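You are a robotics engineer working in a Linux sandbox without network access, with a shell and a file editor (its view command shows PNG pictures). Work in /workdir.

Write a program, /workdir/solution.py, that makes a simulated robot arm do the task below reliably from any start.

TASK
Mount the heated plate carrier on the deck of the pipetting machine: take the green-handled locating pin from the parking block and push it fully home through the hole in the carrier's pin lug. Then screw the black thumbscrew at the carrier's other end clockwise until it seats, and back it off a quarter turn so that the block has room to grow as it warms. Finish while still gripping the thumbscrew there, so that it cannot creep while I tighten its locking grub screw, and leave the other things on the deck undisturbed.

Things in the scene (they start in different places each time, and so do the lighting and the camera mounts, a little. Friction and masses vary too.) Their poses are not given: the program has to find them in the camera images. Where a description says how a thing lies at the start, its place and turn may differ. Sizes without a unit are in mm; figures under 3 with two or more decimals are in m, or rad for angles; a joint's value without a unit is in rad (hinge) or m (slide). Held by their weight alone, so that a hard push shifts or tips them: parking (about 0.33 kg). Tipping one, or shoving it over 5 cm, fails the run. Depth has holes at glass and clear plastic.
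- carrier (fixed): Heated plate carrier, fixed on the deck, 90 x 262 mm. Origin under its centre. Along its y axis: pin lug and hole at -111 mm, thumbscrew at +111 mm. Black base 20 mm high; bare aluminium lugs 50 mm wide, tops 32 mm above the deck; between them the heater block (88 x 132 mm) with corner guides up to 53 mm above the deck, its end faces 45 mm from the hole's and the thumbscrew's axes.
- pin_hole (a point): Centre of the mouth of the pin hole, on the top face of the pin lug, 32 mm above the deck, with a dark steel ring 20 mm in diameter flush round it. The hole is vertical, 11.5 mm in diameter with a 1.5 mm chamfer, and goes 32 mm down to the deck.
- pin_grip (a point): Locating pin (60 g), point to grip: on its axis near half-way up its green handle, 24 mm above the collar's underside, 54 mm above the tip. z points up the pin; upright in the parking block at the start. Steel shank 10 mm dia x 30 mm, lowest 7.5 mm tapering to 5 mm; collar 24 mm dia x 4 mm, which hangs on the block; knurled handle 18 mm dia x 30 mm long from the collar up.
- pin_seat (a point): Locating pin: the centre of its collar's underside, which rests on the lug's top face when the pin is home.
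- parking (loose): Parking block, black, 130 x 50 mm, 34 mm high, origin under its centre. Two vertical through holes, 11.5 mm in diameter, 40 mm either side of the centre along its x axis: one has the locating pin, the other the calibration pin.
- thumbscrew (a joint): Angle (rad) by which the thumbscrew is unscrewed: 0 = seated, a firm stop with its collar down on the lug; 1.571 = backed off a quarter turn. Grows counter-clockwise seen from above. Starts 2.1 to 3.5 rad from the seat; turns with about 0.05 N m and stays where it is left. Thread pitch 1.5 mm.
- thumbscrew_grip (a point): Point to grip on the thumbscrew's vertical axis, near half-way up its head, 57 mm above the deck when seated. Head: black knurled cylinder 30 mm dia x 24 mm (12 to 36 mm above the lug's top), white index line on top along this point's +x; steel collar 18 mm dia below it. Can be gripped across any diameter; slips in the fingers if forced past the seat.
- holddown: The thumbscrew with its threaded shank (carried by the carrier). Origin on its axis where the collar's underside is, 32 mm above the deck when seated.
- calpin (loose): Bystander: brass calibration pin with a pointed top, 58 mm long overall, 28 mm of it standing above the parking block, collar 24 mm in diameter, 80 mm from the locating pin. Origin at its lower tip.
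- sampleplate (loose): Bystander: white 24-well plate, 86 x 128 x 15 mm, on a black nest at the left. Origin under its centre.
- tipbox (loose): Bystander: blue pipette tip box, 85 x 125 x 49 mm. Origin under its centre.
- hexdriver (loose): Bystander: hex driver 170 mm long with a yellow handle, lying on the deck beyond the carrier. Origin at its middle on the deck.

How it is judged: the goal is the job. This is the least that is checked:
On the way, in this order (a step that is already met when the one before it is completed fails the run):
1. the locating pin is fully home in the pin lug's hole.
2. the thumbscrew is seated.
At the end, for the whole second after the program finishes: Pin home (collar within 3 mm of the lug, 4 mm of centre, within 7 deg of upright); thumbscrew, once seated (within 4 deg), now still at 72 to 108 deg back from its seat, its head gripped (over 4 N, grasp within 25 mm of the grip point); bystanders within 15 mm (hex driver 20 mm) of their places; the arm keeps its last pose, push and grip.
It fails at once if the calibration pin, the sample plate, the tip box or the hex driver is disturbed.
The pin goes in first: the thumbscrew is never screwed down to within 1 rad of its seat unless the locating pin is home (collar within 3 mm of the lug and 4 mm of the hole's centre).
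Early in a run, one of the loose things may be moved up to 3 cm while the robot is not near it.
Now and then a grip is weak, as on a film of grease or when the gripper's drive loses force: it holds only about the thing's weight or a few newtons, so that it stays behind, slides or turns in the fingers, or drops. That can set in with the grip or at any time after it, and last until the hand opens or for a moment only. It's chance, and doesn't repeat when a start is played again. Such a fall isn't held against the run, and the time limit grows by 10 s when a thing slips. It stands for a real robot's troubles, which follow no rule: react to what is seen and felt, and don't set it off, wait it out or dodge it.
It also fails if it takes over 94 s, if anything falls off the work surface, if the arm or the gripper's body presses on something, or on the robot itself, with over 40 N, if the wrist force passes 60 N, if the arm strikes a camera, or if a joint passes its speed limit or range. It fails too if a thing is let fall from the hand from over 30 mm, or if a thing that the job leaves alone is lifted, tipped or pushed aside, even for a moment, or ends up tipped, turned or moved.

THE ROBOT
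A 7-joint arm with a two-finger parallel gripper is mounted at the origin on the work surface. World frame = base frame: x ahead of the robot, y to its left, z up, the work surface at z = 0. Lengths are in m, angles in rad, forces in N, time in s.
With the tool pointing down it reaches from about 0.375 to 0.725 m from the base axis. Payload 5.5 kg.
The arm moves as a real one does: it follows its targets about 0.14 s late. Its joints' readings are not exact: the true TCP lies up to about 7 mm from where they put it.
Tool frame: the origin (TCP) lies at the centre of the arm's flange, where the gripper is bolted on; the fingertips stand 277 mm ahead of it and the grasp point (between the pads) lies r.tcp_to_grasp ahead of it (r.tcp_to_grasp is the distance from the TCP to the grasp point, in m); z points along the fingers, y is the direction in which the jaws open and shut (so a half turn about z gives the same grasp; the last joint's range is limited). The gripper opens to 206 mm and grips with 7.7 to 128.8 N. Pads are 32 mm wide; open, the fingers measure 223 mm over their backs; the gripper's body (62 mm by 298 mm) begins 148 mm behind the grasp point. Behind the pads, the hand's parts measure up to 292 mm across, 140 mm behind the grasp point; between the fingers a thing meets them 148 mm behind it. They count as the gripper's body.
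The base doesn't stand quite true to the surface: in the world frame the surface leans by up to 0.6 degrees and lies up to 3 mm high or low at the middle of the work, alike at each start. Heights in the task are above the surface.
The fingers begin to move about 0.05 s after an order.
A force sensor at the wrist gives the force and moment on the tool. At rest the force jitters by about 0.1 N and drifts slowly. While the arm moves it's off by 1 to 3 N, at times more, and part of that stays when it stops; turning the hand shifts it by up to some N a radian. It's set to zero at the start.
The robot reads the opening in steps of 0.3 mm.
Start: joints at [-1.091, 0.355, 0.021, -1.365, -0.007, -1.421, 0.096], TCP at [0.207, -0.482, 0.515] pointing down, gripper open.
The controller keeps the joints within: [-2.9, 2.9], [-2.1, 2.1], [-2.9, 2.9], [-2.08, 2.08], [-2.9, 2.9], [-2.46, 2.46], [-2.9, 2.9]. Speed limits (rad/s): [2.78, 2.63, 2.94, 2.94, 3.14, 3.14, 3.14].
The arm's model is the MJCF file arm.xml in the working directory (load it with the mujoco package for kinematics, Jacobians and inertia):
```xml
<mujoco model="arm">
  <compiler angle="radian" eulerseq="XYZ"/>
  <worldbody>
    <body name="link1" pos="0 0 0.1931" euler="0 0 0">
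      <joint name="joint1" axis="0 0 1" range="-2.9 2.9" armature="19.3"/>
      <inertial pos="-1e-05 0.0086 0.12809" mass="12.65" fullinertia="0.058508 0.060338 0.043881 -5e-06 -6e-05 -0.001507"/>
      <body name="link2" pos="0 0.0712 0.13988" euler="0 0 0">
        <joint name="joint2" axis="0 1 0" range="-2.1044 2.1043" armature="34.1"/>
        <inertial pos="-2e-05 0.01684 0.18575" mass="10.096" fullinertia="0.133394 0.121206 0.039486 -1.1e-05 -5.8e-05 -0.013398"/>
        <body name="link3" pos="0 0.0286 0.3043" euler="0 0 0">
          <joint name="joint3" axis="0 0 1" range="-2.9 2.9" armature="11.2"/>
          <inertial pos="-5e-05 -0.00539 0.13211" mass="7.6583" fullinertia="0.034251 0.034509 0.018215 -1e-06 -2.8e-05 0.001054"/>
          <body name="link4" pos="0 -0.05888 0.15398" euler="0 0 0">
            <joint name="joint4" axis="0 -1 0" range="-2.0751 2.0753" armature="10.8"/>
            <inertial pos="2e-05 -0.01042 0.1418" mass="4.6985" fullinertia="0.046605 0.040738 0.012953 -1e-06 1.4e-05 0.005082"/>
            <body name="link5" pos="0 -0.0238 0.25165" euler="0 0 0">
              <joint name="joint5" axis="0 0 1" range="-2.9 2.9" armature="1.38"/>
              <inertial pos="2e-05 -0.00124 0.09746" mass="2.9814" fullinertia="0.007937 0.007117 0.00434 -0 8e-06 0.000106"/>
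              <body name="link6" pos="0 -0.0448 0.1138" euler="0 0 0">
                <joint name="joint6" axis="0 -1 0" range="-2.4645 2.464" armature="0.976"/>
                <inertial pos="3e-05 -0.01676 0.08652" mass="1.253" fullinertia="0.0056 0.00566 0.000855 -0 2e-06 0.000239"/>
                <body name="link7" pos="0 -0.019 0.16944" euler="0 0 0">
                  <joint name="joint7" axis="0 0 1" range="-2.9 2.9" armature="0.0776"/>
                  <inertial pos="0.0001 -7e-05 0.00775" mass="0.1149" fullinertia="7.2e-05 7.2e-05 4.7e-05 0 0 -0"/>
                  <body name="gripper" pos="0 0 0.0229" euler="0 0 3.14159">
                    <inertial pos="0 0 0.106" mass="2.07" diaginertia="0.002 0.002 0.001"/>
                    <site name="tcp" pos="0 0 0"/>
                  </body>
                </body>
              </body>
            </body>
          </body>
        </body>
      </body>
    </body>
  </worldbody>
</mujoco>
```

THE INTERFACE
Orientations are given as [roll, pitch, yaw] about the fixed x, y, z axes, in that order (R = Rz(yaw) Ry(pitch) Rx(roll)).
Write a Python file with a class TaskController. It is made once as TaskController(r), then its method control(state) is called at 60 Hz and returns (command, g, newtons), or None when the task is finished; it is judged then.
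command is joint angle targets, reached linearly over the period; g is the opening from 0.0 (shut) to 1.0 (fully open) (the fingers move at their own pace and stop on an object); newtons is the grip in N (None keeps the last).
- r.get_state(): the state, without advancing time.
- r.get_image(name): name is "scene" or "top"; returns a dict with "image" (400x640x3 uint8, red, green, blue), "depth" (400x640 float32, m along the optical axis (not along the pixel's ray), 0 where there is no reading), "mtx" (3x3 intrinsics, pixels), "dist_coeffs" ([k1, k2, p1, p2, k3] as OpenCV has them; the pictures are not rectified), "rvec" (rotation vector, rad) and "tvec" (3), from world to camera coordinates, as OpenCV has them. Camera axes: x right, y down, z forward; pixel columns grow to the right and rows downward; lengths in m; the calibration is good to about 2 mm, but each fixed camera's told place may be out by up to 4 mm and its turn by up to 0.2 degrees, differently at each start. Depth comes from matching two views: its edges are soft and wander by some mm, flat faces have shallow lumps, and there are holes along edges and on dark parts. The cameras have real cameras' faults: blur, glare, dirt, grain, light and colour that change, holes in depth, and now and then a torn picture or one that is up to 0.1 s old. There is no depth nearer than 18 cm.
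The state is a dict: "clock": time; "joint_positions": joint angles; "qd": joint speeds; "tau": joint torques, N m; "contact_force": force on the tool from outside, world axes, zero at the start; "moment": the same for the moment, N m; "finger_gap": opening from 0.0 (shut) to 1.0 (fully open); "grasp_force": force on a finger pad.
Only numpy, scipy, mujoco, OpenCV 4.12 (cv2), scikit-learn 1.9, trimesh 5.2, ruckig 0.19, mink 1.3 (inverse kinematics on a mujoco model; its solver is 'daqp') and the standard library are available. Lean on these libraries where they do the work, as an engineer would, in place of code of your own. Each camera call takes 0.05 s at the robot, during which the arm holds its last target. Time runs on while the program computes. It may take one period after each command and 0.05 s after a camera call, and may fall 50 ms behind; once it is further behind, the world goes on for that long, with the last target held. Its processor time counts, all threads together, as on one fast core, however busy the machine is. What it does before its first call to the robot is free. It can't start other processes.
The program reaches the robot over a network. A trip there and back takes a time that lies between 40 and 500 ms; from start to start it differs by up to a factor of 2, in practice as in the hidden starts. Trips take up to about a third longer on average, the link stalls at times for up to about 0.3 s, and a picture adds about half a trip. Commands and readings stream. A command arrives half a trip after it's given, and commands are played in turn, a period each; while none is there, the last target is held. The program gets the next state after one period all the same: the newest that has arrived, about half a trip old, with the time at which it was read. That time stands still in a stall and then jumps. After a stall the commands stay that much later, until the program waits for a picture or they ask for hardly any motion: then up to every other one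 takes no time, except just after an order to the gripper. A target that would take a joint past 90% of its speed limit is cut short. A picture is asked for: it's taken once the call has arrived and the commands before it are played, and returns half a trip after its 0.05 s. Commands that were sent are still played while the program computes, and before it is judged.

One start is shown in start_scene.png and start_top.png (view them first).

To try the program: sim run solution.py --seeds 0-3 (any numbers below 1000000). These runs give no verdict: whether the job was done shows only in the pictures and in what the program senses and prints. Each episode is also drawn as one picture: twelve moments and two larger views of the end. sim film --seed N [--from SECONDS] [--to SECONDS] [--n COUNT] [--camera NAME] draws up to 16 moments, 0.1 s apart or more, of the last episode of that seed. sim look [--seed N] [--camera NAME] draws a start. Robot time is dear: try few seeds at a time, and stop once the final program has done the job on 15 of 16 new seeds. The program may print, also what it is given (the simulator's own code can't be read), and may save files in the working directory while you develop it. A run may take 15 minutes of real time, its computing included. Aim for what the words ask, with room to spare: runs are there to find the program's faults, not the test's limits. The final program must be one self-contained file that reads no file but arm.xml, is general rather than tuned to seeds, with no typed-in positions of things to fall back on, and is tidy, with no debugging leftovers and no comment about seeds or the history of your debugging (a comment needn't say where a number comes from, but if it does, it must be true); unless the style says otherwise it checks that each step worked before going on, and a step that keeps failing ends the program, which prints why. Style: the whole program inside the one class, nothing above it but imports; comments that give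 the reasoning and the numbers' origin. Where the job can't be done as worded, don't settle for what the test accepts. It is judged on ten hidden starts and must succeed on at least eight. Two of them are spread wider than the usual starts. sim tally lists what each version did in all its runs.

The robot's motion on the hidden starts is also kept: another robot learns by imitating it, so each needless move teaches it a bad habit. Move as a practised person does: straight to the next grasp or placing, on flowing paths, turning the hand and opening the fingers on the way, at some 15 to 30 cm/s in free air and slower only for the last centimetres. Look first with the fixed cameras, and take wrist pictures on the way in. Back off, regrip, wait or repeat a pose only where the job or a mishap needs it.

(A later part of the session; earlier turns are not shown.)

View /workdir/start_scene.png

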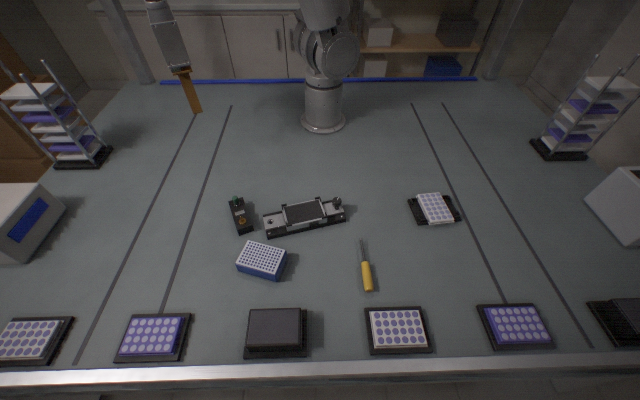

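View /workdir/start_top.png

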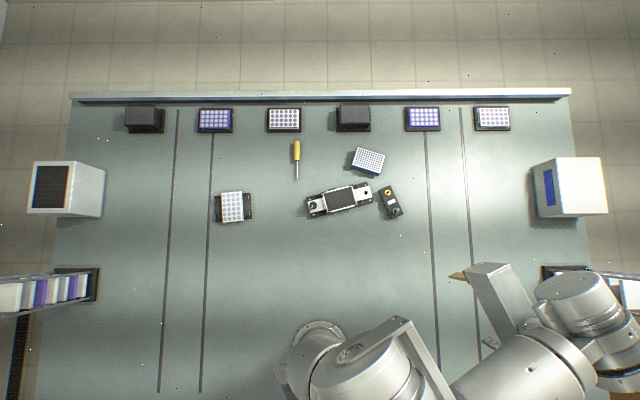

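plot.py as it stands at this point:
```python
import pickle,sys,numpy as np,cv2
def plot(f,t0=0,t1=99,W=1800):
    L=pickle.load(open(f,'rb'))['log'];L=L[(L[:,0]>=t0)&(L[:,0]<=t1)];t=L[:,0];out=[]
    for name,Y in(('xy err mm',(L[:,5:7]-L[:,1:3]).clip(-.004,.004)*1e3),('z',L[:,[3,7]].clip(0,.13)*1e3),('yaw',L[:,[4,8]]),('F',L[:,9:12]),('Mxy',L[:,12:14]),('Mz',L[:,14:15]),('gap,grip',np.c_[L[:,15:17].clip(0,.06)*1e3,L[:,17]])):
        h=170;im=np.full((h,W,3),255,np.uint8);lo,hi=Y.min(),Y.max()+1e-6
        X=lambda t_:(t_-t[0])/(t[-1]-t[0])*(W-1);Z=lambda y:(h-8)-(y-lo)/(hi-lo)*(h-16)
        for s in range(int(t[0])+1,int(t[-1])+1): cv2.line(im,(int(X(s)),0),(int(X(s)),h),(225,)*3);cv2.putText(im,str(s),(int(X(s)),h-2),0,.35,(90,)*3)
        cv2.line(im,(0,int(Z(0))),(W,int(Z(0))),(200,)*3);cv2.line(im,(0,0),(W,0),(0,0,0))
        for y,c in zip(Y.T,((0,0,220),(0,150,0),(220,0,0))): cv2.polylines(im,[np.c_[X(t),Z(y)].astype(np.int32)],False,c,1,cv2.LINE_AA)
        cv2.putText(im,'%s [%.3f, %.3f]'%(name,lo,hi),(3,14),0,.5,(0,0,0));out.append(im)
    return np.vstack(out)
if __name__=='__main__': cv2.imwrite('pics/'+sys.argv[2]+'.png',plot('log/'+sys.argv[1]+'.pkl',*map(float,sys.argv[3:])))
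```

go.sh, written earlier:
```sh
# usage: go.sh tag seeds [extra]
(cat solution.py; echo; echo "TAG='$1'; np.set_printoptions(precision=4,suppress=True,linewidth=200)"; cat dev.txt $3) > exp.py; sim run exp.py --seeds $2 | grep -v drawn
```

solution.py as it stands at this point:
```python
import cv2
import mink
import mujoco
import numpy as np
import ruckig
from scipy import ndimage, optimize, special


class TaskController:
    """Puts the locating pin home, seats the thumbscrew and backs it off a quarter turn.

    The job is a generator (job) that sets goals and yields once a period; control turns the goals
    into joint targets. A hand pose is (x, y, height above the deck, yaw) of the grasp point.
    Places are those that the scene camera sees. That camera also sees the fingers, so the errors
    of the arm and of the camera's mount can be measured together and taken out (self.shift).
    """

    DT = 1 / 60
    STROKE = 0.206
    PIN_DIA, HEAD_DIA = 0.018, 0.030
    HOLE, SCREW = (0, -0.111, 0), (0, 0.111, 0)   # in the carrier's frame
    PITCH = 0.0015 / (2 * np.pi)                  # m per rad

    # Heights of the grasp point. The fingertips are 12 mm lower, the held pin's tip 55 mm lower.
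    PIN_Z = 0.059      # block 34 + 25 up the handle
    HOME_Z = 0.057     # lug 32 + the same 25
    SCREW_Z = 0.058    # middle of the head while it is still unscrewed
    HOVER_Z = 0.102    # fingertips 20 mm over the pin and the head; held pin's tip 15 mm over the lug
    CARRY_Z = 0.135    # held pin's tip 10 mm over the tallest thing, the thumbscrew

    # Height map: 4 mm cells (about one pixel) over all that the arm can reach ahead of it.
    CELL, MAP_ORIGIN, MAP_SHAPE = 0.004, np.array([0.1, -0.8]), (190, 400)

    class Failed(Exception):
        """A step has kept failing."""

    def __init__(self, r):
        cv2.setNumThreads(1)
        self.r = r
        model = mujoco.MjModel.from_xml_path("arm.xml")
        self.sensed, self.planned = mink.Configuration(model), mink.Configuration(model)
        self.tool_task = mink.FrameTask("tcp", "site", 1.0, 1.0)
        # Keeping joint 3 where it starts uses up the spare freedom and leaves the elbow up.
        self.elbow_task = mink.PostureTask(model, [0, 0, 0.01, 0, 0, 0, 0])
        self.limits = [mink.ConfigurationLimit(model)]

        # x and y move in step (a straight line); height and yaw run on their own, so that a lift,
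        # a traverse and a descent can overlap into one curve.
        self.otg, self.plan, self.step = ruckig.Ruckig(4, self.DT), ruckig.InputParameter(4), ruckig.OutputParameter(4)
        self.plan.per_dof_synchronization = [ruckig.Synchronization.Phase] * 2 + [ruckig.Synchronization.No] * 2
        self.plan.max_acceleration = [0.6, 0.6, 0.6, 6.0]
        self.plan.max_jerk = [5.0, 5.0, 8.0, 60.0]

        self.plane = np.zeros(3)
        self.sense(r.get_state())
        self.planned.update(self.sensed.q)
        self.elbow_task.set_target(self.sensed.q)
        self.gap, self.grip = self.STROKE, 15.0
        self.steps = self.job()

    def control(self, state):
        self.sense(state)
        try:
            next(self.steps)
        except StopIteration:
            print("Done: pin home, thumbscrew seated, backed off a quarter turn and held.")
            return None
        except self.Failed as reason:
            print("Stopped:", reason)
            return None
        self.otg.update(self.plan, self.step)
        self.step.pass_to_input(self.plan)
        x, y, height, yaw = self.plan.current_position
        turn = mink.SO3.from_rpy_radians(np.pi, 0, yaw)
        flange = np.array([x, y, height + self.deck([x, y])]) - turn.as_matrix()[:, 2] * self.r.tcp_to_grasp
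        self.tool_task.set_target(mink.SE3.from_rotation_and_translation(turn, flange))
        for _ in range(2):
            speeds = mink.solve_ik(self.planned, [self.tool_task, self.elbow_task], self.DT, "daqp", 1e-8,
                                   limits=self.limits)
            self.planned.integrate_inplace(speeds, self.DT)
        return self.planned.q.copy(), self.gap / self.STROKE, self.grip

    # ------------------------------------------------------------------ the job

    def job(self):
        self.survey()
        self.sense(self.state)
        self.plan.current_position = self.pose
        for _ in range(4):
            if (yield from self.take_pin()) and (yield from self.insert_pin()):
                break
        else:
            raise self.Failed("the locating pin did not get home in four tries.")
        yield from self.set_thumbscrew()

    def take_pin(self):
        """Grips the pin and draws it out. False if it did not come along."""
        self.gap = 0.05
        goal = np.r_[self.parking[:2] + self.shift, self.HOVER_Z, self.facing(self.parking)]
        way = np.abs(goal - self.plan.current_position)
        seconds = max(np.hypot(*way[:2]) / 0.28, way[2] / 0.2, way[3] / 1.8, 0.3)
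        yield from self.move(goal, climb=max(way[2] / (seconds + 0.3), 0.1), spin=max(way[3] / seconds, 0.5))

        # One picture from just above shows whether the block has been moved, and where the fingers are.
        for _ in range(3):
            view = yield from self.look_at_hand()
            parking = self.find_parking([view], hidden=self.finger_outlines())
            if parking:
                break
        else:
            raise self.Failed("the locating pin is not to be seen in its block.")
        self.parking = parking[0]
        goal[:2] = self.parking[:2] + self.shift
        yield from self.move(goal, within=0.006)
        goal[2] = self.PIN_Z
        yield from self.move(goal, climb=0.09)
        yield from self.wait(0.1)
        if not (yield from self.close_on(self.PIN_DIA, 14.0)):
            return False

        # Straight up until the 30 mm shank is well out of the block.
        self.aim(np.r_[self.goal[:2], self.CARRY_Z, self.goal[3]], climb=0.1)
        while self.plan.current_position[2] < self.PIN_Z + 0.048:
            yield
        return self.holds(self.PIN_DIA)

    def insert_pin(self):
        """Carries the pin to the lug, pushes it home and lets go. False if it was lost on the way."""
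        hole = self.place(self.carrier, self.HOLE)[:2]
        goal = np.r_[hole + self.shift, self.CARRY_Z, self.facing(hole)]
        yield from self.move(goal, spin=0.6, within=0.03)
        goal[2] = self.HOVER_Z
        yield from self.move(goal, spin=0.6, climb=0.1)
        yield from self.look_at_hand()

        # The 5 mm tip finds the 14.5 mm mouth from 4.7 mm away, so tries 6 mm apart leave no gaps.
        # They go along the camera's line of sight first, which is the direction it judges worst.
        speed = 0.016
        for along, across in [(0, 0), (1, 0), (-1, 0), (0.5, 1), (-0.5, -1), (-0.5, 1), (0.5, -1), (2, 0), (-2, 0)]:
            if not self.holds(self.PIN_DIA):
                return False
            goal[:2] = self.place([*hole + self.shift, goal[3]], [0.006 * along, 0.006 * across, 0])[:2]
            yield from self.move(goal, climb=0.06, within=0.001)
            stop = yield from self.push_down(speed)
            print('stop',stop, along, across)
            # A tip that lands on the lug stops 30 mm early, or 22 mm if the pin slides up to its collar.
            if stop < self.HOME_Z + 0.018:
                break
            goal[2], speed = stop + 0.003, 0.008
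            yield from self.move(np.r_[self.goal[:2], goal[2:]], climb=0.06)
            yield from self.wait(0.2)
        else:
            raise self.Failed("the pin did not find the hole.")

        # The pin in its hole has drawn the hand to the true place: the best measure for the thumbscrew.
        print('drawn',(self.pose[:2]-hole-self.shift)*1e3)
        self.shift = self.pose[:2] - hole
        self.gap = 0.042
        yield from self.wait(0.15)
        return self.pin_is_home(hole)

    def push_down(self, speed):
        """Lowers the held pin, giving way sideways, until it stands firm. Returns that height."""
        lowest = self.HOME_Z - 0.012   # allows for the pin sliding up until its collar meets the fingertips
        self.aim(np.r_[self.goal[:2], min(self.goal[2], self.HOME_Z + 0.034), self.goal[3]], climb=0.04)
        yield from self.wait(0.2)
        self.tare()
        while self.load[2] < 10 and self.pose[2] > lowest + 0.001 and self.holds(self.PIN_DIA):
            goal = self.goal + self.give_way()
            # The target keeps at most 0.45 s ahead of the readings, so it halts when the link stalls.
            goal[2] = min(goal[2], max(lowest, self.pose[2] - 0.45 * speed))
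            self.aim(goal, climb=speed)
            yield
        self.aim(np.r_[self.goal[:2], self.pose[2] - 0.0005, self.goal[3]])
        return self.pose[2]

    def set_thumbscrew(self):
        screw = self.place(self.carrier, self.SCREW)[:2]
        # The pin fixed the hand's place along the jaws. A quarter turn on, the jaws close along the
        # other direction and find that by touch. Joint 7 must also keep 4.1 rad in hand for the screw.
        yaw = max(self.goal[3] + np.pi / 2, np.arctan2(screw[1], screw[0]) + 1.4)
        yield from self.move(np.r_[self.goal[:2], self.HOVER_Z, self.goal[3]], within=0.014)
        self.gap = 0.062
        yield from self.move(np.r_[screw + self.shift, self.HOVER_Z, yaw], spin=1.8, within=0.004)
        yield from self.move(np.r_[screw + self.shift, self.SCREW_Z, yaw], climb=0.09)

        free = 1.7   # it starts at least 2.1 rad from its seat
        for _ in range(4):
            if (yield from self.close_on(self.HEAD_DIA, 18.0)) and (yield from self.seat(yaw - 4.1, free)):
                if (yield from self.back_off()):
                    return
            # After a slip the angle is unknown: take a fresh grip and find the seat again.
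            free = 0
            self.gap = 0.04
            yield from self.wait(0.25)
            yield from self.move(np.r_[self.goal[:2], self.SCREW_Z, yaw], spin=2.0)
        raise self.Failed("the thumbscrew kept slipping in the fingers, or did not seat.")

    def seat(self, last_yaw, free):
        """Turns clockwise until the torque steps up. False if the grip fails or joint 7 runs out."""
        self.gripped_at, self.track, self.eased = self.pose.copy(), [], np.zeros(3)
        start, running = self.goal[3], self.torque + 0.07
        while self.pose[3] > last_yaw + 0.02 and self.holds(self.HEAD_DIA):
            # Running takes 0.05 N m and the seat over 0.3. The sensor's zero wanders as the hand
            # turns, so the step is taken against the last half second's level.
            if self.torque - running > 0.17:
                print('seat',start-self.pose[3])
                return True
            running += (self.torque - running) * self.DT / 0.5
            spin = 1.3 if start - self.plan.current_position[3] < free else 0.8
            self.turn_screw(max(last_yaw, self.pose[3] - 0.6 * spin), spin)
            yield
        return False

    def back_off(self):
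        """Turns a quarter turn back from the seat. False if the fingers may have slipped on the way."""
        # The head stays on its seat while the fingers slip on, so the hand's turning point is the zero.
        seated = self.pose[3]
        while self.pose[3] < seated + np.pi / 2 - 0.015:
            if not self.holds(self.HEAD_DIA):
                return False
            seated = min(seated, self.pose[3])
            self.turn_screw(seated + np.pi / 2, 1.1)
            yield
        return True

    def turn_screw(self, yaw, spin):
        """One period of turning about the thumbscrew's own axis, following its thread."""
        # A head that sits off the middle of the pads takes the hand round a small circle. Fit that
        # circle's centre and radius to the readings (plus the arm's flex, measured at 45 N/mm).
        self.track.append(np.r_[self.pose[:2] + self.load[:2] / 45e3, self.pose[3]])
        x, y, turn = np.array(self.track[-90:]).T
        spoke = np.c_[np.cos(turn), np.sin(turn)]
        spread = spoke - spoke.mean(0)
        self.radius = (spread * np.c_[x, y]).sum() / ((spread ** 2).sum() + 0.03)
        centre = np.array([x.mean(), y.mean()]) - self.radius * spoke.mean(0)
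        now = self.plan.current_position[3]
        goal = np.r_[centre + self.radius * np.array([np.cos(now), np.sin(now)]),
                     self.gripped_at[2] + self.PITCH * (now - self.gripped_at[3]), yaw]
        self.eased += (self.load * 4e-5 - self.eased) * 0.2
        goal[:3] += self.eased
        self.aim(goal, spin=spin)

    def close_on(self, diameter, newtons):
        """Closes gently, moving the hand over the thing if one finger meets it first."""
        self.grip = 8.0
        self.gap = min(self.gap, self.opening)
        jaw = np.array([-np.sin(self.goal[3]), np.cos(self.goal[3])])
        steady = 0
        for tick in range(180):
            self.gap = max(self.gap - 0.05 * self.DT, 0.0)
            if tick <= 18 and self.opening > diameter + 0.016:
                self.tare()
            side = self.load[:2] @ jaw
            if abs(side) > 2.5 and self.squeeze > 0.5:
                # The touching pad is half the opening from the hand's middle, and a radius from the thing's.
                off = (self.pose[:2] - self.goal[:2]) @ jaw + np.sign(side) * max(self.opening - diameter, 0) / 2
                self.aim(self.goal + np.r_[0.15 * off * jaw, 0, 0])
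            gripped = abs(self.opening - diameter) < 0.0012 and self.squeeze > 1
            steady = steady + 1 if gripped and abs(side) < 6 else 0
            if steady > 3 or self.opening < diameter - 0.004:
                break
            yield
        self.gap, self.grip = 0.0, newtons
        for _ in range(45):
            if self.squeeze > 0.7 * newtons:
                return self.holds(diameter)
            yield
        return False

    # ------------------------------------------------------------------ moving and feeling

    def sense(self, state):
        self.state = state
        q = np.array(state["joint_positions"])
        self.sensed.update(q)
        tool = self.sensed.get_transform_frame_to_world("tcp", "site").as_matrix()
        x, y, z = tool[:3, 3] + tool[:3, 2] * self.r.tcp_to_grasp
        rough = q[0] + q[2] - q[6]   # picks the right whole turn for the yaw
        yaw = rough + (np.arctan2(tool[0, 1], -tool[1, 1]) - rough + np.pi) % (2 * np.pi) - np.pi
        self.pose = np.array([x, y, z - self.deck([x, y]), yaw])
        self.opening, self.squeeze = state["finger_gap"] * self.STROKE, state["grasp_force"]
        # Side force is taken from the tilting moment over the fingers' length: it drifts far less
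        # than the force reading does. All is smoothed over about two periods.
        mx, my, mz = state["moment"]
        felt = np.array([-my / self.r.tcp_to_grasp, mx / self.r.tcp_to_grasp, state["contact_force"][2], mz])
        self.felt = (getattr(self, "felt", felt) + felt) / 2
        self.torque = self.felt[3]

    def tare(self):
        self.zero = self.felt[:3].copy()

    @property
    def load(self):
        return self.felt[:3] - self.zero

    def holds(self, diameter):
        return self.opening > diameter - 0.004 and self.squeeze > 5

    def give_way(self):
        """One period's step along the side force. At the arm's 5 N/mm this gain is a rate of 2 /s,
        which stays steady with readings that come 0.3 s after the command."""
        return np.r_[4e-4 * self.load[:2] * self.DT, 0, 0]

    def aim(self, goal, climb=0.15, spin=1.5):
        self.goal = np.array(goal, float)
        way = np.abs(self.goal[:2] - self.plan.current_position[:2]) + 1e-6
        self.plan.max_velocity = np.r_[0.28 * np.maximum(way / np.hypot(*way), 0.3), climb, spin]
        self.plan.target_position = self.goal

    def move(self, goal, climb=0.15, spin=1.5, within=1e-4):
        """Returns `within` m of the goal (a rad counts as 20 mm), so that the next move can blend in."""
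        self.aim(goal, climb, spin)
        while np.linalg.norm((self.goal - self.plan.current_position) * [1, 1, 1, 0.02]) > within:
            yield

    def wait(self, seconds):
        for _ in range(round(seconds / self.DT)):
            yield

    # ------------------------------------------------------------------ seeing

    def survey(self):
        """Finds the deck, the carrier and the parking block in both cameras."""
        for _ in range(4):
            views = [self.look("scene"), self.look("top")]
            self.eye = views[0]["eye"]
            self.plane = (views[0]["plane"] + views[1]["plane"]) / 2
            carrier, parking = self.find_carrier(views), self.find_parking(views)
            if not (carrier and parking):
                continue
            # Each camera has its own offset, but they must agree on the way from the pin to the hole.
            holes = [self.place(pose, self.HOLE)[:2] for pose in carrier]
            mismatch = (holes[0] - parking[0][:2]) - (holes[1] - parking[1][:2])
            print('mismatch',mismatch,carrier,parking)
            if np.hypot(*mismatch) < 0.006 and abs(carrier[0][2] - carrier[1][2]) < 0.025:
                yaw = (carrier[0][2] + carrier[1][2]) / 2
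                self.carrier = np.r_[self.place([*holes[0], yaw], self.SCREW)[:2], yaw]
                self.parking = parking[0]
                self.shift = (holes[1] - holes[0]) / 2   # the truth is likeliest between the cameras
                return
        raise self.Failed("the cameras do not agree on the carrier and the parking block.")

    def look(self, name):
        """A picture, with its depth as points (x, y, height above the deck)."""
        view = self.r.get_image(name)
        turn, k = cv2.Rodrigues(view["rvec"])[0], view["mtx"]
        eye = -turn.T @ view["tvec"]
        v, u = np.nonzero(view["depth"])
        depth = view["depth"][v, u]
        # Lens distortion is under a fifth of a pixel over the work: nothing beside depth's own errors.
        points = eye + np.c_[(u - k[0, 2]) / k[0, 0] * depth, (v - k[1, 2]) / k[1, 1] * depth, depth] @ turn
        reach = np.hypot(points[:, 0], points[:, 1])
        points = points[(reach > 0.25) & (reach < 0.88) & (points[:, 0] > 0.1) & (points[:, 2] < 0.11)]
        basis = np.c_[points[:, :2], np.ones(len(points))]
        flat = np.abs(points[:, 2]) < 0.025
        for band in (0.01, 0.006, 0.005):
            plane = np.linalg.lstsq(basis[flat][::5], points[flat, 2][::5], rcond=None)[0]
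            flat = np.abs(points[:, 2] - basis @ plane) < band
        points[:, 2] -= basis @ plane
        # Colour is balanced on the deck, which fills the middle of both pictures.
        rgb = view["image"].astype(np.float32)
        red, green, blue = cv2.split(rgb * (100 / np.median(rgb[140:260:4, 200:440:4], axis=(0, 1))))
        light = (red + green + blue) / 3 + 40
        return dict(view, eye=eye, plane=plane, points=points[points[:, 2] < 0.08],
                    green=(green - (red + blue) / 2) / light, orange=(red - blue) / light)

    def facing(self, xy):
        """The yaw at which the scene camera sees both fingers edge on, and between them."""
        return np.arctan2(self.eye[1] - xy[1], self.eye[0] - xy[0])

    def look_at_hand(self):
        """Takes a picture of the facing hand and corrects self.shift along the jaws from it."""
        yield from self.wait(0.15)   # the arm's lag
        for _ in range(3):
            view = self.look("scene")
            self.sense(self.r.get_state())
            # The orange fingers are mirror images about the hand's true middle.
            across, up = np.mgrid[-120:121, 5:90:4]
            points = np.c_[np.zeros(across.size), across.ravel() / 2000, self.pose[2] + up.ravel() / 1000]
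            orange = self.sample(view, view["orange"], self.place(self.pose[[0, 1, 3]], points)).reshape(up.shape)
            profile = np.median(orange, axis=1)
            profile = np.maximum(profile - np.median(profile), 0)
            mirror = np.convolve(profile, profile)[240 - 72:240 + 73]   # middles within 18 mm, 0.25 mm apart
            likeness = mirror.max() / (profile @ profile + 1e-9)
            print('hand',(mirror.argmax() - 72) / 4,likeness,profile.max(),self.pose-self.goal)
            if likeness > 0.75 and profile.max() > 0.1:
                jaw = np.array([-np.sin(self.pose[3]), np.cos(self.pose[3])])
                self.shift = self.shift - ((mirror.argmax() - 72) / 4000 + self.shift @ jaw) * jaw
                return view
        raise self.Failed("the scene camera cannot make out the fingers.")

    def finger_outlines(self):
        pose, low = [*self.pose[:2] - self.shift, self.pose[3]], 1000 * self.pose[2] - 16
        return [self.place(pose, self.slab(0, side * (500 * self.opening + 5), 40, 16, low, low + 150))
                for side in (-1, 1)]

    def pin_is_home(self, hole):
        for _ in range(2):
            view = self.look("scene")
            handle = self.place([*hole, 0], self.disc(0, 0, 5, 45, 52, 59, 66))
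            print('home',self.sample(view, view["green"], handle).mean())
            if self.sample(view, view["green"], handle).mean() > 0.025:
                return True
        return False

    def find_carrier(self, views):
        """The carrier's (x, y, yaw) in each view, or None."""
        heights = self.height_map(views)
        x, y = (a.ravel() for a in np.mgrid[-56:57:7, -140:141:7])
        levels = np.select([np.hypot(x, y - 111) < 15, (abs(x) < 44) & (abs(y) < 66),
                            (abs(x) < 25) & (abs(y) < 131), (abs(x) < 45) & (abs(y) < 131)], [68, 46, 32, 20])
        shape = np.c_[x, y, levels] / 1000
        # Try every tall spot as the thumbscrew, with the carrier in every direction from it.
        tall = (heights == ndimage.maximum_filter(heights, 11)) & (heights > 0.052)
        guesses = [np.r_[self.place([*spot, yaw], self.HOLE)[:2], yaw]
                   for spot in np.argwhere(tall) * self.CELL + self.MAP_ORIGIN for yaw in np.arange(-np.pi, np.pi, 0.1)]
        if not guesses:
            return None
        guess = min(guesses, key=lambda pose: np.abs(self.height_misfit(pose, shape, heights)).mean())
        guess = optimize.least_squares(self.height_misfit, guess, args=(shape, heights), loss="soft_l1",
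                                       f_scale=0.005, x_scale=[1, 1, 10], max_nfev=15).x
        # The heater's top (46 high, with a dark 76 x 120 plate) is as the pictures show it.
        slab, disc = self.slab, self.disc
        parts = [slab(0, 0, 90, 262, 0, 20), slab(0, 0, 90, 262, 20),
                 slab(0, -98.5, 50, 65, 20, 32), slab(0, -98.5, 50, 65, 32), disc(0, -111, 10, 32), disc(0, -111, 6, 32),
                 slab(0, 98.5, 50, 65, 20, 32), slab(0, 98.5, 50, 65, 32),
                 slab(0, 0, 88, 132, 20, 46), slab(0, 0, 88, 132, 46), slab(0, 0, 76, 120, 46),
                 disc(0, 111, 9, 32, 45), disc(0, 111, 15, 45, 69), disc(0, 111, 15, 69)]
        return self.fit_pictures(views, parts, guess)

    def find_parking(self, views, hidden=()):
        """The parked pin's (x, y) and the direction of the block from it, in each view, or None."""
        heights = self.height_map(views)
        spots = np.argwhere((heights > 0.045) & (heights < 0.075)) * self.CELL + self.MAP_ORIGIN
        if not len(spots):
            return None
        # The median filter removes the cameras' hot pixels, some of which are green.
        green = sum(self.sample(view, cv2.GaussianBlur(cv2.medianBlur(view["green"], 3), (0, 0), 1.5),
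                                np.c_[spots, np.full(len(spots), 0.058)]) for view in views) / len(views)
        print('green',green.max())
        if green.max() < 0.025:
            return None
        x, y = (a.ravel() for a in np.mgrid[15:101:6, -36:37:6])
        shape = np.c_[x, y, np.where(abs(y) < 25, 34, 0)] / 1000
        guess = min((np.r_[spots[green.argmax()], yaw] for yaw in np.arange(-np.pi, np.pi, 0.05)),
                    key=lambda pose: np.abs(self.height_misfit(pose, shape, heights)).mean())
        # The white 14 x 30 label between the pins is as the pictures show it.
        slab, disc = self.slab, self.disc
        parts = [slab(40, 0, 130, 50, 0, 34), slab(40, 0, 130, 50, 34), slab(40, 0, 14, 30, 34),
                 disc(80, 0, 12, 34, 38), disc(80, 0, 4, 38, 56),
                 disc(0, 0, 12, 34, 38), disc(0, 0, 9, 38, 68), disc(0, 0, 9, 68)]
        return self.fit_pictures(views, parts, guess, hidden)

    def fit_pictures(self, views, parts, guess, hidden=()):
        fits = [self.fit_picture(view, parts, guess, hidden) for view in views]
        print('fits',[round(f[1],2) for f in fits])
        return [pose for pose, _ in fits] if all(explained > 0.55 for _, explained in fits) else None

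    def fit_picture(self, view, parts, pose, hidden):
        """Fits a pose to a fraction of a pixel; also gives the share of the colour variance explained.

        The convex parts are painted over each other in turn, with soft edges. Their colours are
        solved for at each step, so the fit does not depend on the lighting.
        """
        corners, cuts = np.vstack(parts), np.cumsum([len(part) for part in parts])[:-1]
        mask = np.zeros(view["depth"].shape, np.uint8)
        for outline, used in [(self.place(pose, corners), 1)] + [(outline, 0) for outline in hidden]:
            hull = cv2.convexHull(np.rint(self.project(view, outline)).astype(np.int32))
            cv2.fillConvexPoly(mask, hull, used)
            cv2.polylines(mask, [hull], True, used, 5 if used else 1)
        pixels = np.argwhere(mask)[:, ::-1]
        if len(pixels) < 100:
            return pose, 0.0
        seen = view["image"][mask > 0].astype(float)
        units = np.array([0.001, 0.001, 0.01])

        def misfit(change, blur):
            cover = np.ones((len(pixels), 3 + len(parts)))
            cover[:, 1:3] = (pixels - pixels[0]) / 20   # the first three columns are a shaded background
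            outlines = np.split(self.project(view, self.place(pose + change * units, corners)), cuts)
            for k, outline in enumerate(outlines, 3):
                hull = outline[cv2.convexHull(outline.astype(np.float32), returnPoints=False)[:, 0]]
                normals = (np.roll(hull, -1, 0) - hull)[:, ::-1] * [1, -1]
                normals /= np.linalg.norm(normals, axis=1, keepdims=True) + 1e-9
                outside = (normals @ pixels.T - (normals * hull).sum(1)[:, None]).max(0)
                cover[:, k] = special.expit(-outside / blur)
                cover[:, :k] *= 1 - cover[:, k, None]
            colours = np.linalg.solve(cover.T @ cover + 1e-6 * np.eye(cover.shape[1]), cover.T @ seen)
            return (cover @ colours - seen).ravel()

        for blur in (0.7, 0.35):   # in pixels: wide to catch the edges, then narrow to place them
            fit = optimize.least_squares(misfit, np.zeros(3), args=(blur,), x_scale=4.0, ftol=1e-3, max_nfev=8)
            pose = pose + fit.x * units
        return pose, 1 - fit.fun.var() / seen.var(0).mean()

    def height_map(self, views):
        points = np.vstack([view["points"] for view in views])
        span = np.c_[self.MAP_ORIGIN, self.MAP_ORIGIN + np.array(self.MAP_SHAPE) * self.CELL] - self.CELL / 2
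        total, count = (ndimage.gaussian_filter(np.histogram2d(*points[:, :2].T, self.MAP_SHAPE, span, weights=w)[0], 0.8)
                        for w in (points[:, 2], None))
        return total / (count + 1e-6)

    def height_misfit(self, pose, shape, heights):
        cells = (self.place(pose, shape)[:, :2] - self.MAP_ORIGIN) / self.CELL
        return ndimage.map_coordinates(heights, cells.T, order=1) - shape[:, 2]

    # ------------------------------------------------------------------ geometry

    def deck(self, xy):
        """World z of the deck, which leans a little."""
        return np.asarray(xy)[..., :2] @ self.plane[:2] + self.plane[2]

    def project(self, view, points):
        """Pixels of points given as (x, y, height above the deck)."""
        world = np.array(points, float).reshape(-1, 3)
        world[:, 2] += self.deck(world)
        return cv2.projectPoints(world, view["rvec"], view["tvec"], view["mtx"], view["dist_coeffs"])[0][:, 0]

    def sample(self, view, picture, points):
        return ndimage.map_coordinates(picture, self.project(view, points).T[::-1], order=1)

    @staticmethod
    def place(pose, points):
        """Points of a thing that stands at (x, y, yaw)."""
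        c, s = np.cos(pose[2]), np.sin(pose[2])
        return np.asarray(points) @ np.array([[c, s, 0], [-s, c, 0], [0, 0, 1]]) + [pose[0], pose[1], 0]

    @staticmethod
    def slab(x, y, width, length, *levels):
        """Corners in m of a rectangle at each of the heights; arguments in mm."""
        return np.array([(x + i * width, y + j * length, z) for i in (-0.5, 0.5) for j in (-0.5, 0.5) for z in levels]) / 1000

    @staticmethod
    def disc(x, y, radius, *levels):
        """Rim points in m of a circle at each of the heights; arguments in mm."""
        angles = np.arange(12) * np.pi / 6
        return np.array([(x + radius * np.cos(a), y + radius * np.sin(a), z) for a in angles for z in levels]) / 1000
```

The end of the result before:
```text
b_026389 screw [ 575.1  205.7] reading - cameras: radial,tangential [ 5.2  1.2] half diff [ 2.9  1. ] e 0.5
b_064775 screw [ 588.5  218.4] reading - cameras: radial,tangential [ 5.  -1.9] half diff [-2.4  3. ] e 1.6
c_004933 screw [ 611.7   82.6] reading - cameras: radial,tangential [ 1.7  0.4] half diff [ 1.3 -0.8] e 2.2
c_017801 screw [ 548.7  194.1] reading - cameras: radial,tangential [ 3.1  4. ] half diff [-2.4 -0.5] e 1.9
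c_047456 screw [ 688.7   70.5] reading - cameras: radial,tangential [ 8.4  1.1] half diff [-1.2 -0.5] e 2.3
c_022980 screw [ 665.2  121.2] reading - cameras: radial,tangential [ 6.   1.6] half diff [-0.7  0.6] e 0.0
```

```bash
cd /workdir; python - <<'E'
s=open('solution.py').read()
def rep(a,b):
    global s
    assert s.count(a)==1,a
    s=s.replace(a,b)
rep('''    # Heights of the grasp''','''    # The pads' friction is about 1, so at this grip a thing slides in them at about 30 N or 0.4 N m:
    # far more than the job needs, and a cap that keeps the wrist well under its 60 N.
    GRIP = 14.0
    # The true hand is this much nearer the base than the joints say (mean of touches on the thumbscrew).
    SAG = 0.005

    # Heights of the grasp''')
rep('''        flange = np.array([x, y, height + self.deck([x, y])]) - turn.as_matrix()[:, 2] * self.r.tcp_to_grasp
''','''        out = 1 + self.SAG / np.hypot(x, y)
        flange = np.array([x * out, y * out, height + self.deck([x, y]) + self.r.tcp_to_grasp])
''')
rep('''        rough = q[0]''','''        x, y = np.array([x, y]) * (1 - self.SAG / np.hypot(x, y))
        rough = q[0]''')
rep("self.STROKE, 15.0","self.STROKE, self.GRIP")
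a=s.index("    def take_pin(self");b=s.index("    # ------------------------------------------------------------------ moving")
s=s[:a]+'''    def take_pin(self):
        """Grips the pin and draws it out. False if it did not come along."""
        self.gap = 0.05
        goal = np.r_[self.parking[:2] + self.shift, self.HOVER_Z, self.facing(self.parking)]
        if self.plan.current_position[2] < self.HOVER_Z - 0.01:   # a new try: first rise clear
            yield from self.wait(0.2)
            yield from self.move(np.r_[self.goal[:2], self.HOVER_Z, self.goal[3]], within=0.01)
        # The descent and the turn are spread over the traverse.
        way = np.abs(goal - self.plan.current_position)
        seconds = max(np.hypot(*way[:2]) / self.SPEED, way[2] / 0.2, way[3] / 1.8, 0.3)
        yield from self.move(goal, climb=max(way[2] / (seconds + 0.3), 0.1), spin=max(way[3] / seconds, 0.5))

        # One picture from just above shows whether the block has been moved, and where the fingers are.
        for _ in range(3):
            view = yield from self.look_at_hand()
            parking = self.find_parking([view], hidden=self.finger_outlines())
            if parking:
                break
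        else:
            raise self.Failed("the locating pin is neither in the hand nor upright in its block.")
        print('pin moved',(parking[0]-self.parking)*1e3)
        self.parking = parking[0]
        goal[:2] = self.parking[:2] + self.shift
        yield from self.move(goal, within=0.006)
        goal[2] = self.PIN_Z
        yield from self.move(goal, climb=0.09)
        if not (yield from self.close_on(self.PIN_DIA)):
            return False

        # Straight up until the 30 mm shank is well out of the block.
        above = np.r_[self.goal[:2], self.CARRY_Z, self.goal[3]]
        return (yield from self.carry(above, climb=0.1, within=0.028))

    def insert_pin(self):
        """Carries the pin to the lug, pushes it home and lets go. False if it was lost on the way."""
        hole = self.place(self.carrier, self.HOLE)[:2]
        over = np.r_[hole + self.shift, self.CARRY_Z, self.facing(hole)]
        goal = np.r_[over[:2], self.HOVER_Z, over[3]]
        if not ((yield from self.carry(over, spin=0.6, within=0.03)) and (yield from self.carry(goal, climb=0.1))):
            return False
        yield from self.look_at_hand()

        # The 5 mm tip finds the 14.5 mm mouth from 4.7 mm away, so tries 6 mm apart leave no gaps.
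        # They go along the camera's line of sight first, which is the direction it judges worst.
        speed, goal[2] = 0.018, self.HOME_Z + 0.038
        for along, across in [(0, 0), (1, 0), (-1, 0), (0.5, 1), (-0.5, -1), (-0.5, 1), (0.5, -1), (2, 0), (-2, 0)]:
            goal[:2] = self.place([*hole + self.shift, goal[3]], [0.006 * along, 0.006 * across, 0])[:2]
            if not (yield from self.carry(goal, climb=0.03, within=0.002)):
                return False
            stop = yield from self.push_down(speed)
            print('stop',stop, along, across,(self.pose[:2]-goal[:2])*1e3)
            # A tip that lands on the lug stops 30 mm early, or 21 mm if the pin slides up to its collar.
            if stop < self.HOME_Z + 0.017 or not self.holds(self.PIN_DIA):
                break
            goal[2], speed = stop + 0.004, 0.008
            yield from self.move(np.r_[self.goal[:2], goal[2:]], climb=0.06)
            yield from self.wait(0.2)
        else:
            raise self.Failed("the pin did not find the hole.")

        # The pin in its hole has drawn the hand to the true place: the best measure for the thumbscrew.
        self.shift = self.pose[:2] - hole
        self.gap = 0.042
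        yield from self.wait(0.2)
        return self.pin_is_home(hole)

    def push_down(self, speed):
        """Lowers the held pin, giving way sideways, until it stands firm. Returns that height."""
        lowest = self.HOME_Z - 0.012   # allows for the pin sliding up until its collar meets the fingertips
        self.tare()
        while self.load[2] < 10 and self.pose[2] > lowest + 0.001 and self.holds(self.PIN_DIA):
            goal = self.goal.copy()
            # 0.2 mm/s for each N of side force: slow enough for readings that come 0.3 s late.
            goal[:2] += 2e-4 * self.load[:2] * self.DT
            # The target keeps at most 0.5 s ahead of the readings, so it halts when the link stalls.
            goal[2] = min(goal[2], max(lowest, self.pose[2] - 0.5 * speed))
            self.aim(goal, climb=speed)
            yield
        self.aim(np.r_[self.goal[:2], self.pose[2], self.goal[3]])
        return self.pose[2]

    def set_thumbscrew(self):
        screw = self.place(self.carrier, self.SCREW)[:2]
        # The pin fixed the hand's place along the jaws. A quarter turn on, the jaws close along the
        # other direction and find that by touch. Joint 7 (bearing less yaw) must also be able to go
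        # from -1.4 or less to 2.7, for the screw's 3.5 rad at most.
        bearing = np.arctan2(screw[1], screw[0])
        yaw, last_yaw = np.clip(self.goal[3] + np.pi / 2, bearing + 1.4, bearing + 2.5), bearing - 2.6
        yield from self.move(np.r_[self.goal[:2], self.HOVER_Z, self.goal[3]], within=0.014)
        self.gap = 0.062
        yield from self.move(np.r_[screw + self.shift, self.HOVER_Z, yaw], spin=1.8, within=0.004)
        yield from self.move(np.r_[screw + self.shift, self.SCREW_Z, yaw], climb=0.09)

        free = 1.9   # it starts at least 2.1 rad from its seat
        for _ in range(5):
            if (yield from self.close_on(self.HEAD_DIA)) and (yield from self.seat(last_yaw, free)):
                if (yield from self.back_off()):
                    return
            # After a slip the angle is unknown: take a fresh grip and find the seat again.
            print("The thumbscrew slipped in the fingers: gripping it again.")
            free, self.gap = 0, 0.05
            self.aim(np.r_[self.goal[:3], self.plan.current_position[3]])
            yield from self.wait(0.4)
            unwind = self.pose[3] < last_yaw + 0.3
            yield from self.move(np.r_[self.centre, self.SCREW_Z, yaw if unwind else self.goal[3]], spin=2.0)
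        raise self.Failed("the thumbscrew kept slipping in the fingers, or did not seat.")

    def seat(self, last_yaw, free):
        """Turns clockwise until the torque steps up. False if the grip fails or joint 7 runs out."""
        start, self.track, self.eased = self.pose, [], np.zeros(2)
        # Running takes under 0.1 N m and the seat 0.4. The sensor's zero wanders as the hand turns,
        # so the step is taken against the last half second's level.
        running = self.torque + 0.07
        while self.pose[3] > last_yaw + 0.02 and self.grips(self.HEAD_DIA):
            if self.torque - running > 0.16:
                print('seat',start[3]-self.pose[3])
                return True
            running += (self.torque - running) * self.DT / 0.5
            turned = start[3] - self.plan.current_position[3]
            spin = 1.3 if turned < free else 0.9
            # As in push_down, the target keeps only a little ahead of the readings.
            self.turn_screw(max(last_yaw, self.pose[3] - 0.6 * spin), spin, start[2] - self.PITCH * turned)
            yield
        return False

    def back_off(self):
        """Turns a quarter turn back from the seat. False if the fingers may have slipped on the way."""
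        # A slip hardly shows in so small a torque. A steady press on the head does show it: the pads
        # carry the press by friction, and it is gone the moment they let go.
        halt = self.plan.current_position[3] - 0.1   # the braking distance
        top = height = self.pose[2]
        while self.load[2] < 10 or self.pose[3] > halt + 0.03:
            if height < top - 0.006 or not self.grips(self.HEAD_DIA):
                return False
            height -= 0.005 * self.DT
            self.turn_screw(halt, 0.9, height)
            yield
        # The head stayed on its seat while the fingers slipped on, so the count starts where they halted.
        goal = halt + np.pi / 2
        low=99
        while self.pose[3] < goal - 0.01:
            along = self.load[:2] @ [np.cos(self.pose[3]), np.sin(self.pose[3])]
            low=min(low,np.hypot(self.load[2], along))
            if np.hypot(self.load[2], along) < 7 or not self.grips(self.HEAD_DIA):
                return False
            self.turn_screw(goal, 1.1, height)
            yield
        print('lowest press',low,'radius',self.radius*1e3)
        yield from self.move(np.r_[self.goal[:2], self.pose[2], goal])   # ease the press; the grip stays
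        return self.grips(self.HEAD_DIA)

    def turn_screw(self, yaw, spin, height):
        """One period of turning about the thumbscrew's own axis."""
        # A head that sits off the middle of the pads takes the hand round a small circle. Fit that
        # circle to the last 1.5 s of readings (plus the arm's flex, measured at 45 N/mm) and follow it.
        self.track.append(np.r_[self.pose[:2] + self.load[:2] / 45e3, np.cos(self.pose[3]), np.sin(self.pose[3])])
        places, spokes = np.hsplit(np.array(self.track[-90:]), 2)
        spread = spokes - spokes.mean(0)
        self.radius = radius = (spread * places).sum() / ((spread ** 2).sum() + 0.03)   # near 0 until the hand has turned
        self.centre = places.mean(0) - radius * spokes.mean(0)
        # The joints stick; yielding 1 mm to 25 N helps them along, and is too weak a gain to oscillate.
        self.eased += (self.load[:2] / 25e3 - self.eased) * 0.2
        now = self.plan.current_position[3]
        place = self.centre + radius * np.array([np.cos(now), np.sin(now)]) + self.eased
        self.aim(np.r_[place, height, yaw], spin=spin)

    def close_on(self, diameter):
        """Closes gently, moving the hand over the thing if one finger meets it first, then grips."""
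        self.grip, steady = 8.0, 0
        jaw = np.array([-np.sin(self.goal[3]), np.cos(self.goal[3])])
        self.tare()
        for tick in range(150):
            self.gap = max(self.gap - 0.05 * self.DT, 0.0)
            if tick < 30 and self.squeeze < 0.1:   # the readings catch up with the descent meanwhile
                self.tare()
            side = self.load[:2] @ jaw
            if abs(side) > 2.5 and self.squeeze > 0.5:
                # The touching pad is half the opening from the hand's middle, and a radius from the thing's.
                off = (self.pose[:2] - self.goal[:2]) @ jaw + np.sign(side) * max(self.opening - diameter, 0) / 2
                self.aim(self.goal + np.r_[0.15 * off * jaw, 0, 0])
            steady = steady + 1 if self.opening < diameter + 0.0012 and abs(side) < 8 else 0
            if steady > 3:
                break
            yield
        self.gap, self.grip, self.centre = 0.0, self.GRIP, self.goal[:2]
        for _ in range(45):
            if self.squeeze > 0.75 * self.GRIP:
                return abs(self.opening - diameter) < 0.003
            yield
        return False

'''+s[b:]
a=s.index("    def holds(self");b=s.index("    def aim(")
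s=s[:a]+'''    def holds(self, diameter):
        return self.opening > diameter - 0.004

    def grips(self, diameter):
        return self.holds(diameter) and self.squeeze > 0.5 * self.GRIP

'''+s[b:]
rep("0.28 * np.maximum","self.SPEED * np.maximum")
rep("    STROKE = 0.206\n","    STROKE = 0.206                                # the gripper's full opening\n    SPEED = 0.28                                  # across the deck in free air\n")
rep('''    def wait(self''','''    def carry(self, goal, **pace):
        """A move with the pin in the hand. Ends with False as soon as the fingers close on nothing."""
        for _ in self.move(goal, **pace):
            if not self.holds(self.PIN_DIA):
                break
            yield
        return self.holds(self.PIN_DIA)

    def wait(self''')
rep("print('fits',[round(f[1],2) for f in fits])","print('fits',np.array([f[1] for f in fits]),end=' ')")
rep("print('green',green.max())","print('green %.3f'%green.max(),end=' ')")
rep("print('mismatch',mismatch,carrier,parking)","print('mismatch',mismatch,carrier[0],parking[0])")
open('solution.py','w').write(s)
E
cat > rp.sh <<'E'
sh go.sh $1 $2 $3 | sed 's/peaks (.*)://' | grep -v printed: | tee out.txt;  i=0; for n in $(grep LOG out.txt | awk '{print $2}'); do python plot.py $n p$i 2; i=$((i+1)); done
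E
sh rp.sh d 4-9
```

View /workdir/pics/p0.png

```text
seed 4: ran (21.18 s, 0.33 s of it while the program computed)
   {'wrist_N': 33.06, 'joint_speed': 0.45}
    fits [0.7645 0.8445] green 0.077 fits [0.8809 0.8628] mismatch [-0.0001  0.0022] [ 0.6477 -0.0326 -0.3746] [ 0.4733 -0.3897 -0.2069]
    hand 1.25 0.99490905 0.28028977 [-0.     -0.0005  0.0012 -0.0004]
    green 0.060 fits [0.8895] pin moved [-0.0817 -0.5079 11.7202]
    hand 0.5 0.9885576 0.19623873 [-0.0024 -0.0014 -0.0008 -0.0023]
    stop 0.05615135183298522 0 0 [-0.3516  0.1754]
    home 0.03083185
    seat 2.947838128886079
    lowest press 10.66737010990052 radius 0.5598860609425053
    Done: pin home, thumbscrew seated, backed off a quarter turn and held.
    LOG d_047456
seed 5: ran (21.55 s, 0.28 s of it while the program computed)
   {'wrist_N': 28.47, 'joint_speed': 0.45}
    fits [0.7687 0.7367] green 0.139 fits [0.7978 0.857 ] mismatch [0.0004 0.0016] [ 0.6437  0.0123 -0.1878] [ 0.4172 -0.2996  2.7286]
    hand -1.25 0.9787598 0.45695686 [-0.0006 -0.0002  0.0005 -0.0008]
    green 0.146 fits [0.789] pin moved [0.4686 0.4264 2.9225]
    hand -1.25 0.99207664 0.42252442 [-0.002   0.0007 -0.0004 -0.0004]
    stop 0.05680606427125269 0 0 [-0.1762  0.3258]
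    home 0.16578726
    seat 2.7608464100338894
    lowest press 11.467468832023405 radius 0.1743478021611021
    Done: pin home, thumbscrew seated, backed off a quarter turn and held.
    LOG d_022980
seed 6: ran (27.35 s, 0.42 s of it while the program computed)
   {'wrist_N': 41.0, 'joint_speed': 0.45}
    fits [0.793  0.7662] green 0.083 fits [0.8861 0.8488] mismatch [ 0.0003 -0.0002] [ 0.4895  0.0867 -0.1125] [ 0.6792 -0.2256  2.8393]
    hand -0.5 0.95530003 0.34813952 [-0.0011 -0.0004 -0.     -0.0008]
    green 0.084 fits [0.8591] pin moved [ 0.3816 -0.0967  4.2782]
    hand 0.0 0.935023 0.35376704 [-0.0013  0.0007 -0.0006  0.001 ]
    green 0.093 fits [0.856] pin moved [-0.1239 -0.0469 -2.0438]
    hand -1.75 0.97792697 0.1609029 [ 0.0001 -0.0004 -0.0002 -0.0021]
    stop 0.05556082253512363 0 0 [-0.2088 -0.102 ]
    home 0.027666772
    seat 3.378443764026101
    lowest press 15.689606958710495 radius -1.980125926539295
    Done: pin home, thumbscrew seated, backed off a quarter turn and held.
    LOG d_053294
seed 7: ran (22.86 s, 0.22 s of it while the program computed)
   {'wrist_N': 35.12, 'joint_speed': 0.48}
    fits [0.7583 0.8021] green 0.101 fits [0.9291 0.8831] mismatch [0.0018 0.0001] [ 0.647   0.0901 -0.2531] [ 0.5274 -0.3732  0.0263]
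    hand 1.5 0.9988907 0.5362737 [-0.0016 -0.0001 -0.0002 -0.0011]
    green 0.130 fits [0.9261] pin moved [ 0.0071  0.0047 -0.8083]
    hand 0.0 0.9957283 0.52531534 [-0.0016 -0.0014 -0.0012 -0.0016]
    stop 0.056167618330335414 0 0 [-0.5492  0.3463]
    home 0.121046185
    seat 2.4182890135281756
    lowest press 11.628408943167056 radius 1.8764415137166395
    Done: pin home, thumbscrew seated, backed off a quarter turn and held.
    LOG d_029849
seed 8: ran (22.57 s, 0.42 s of it while the program computed)
   {'wrist_N': 53.79, 'joint_speed': 0.45}
    fits [0.8201 0.8185] green 0.082 fits [0.8375 0.8724] mismatch [-0.0005 -0.0013] [0.6539 0.0055 0.2533] [ 0.4858 -0.2123 -2.9781]
    hand -1.0 0.9886404 0.34801158 [-0.0008 -0.0008  0.0002 -0.0009]
    green 0.082 fits [0.8208] pin moved [-0.2897  0.1801 -5.5412]
    hand -1.5 0.9949203 0.3892417 [-0.002  -0.      0.0001 -0.0003]
    stop 0.04912655961890345 0 0 [0.0053 0.5792]
    home 0.093408264
    seat 2.589690878708611
    lowest press 10.839949807615357 radius 0.08165287288491734
    Done: pin home, thumbscrew seated, backed off a quarter turn and held.
    LOG d_007802
seed 9: ran (21.88 s, 0.36 s of it while the program computed)
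   {'wrist_N': 37.98, 'joint_speed': 0.46}
    fits [0.7156 0.7112] green 0.106 fits [0.7984 0.8227] mismatch [-0.0016 -0.0004] [0.608  0.0833 0.2533] [ 0.4853 -0.3475 -3.0843]
    hand 2.0 0.9995023 0.39674473 [-0.0001 -0.0002  0.0011  0.0002]
    green 0.117 fits [0.7771] pin moved [ 0.2442 -0.2715  8.7378]
    hand 1.0 0.99718946 0.40781373 [-0.0019 -0.0014 -0.0011 -0.0016]
    stop 0.0514797917601847 0 0 [0.1118 0.5929]
    home 0.09735068
    seat 3.260597924583845
    lowest press 10.75399373522056 radius -1.6439366759639487
    Done: pin home, thumbscrew seated, backed off a quarter turn and held.
    LOG d_039420
6 run
```

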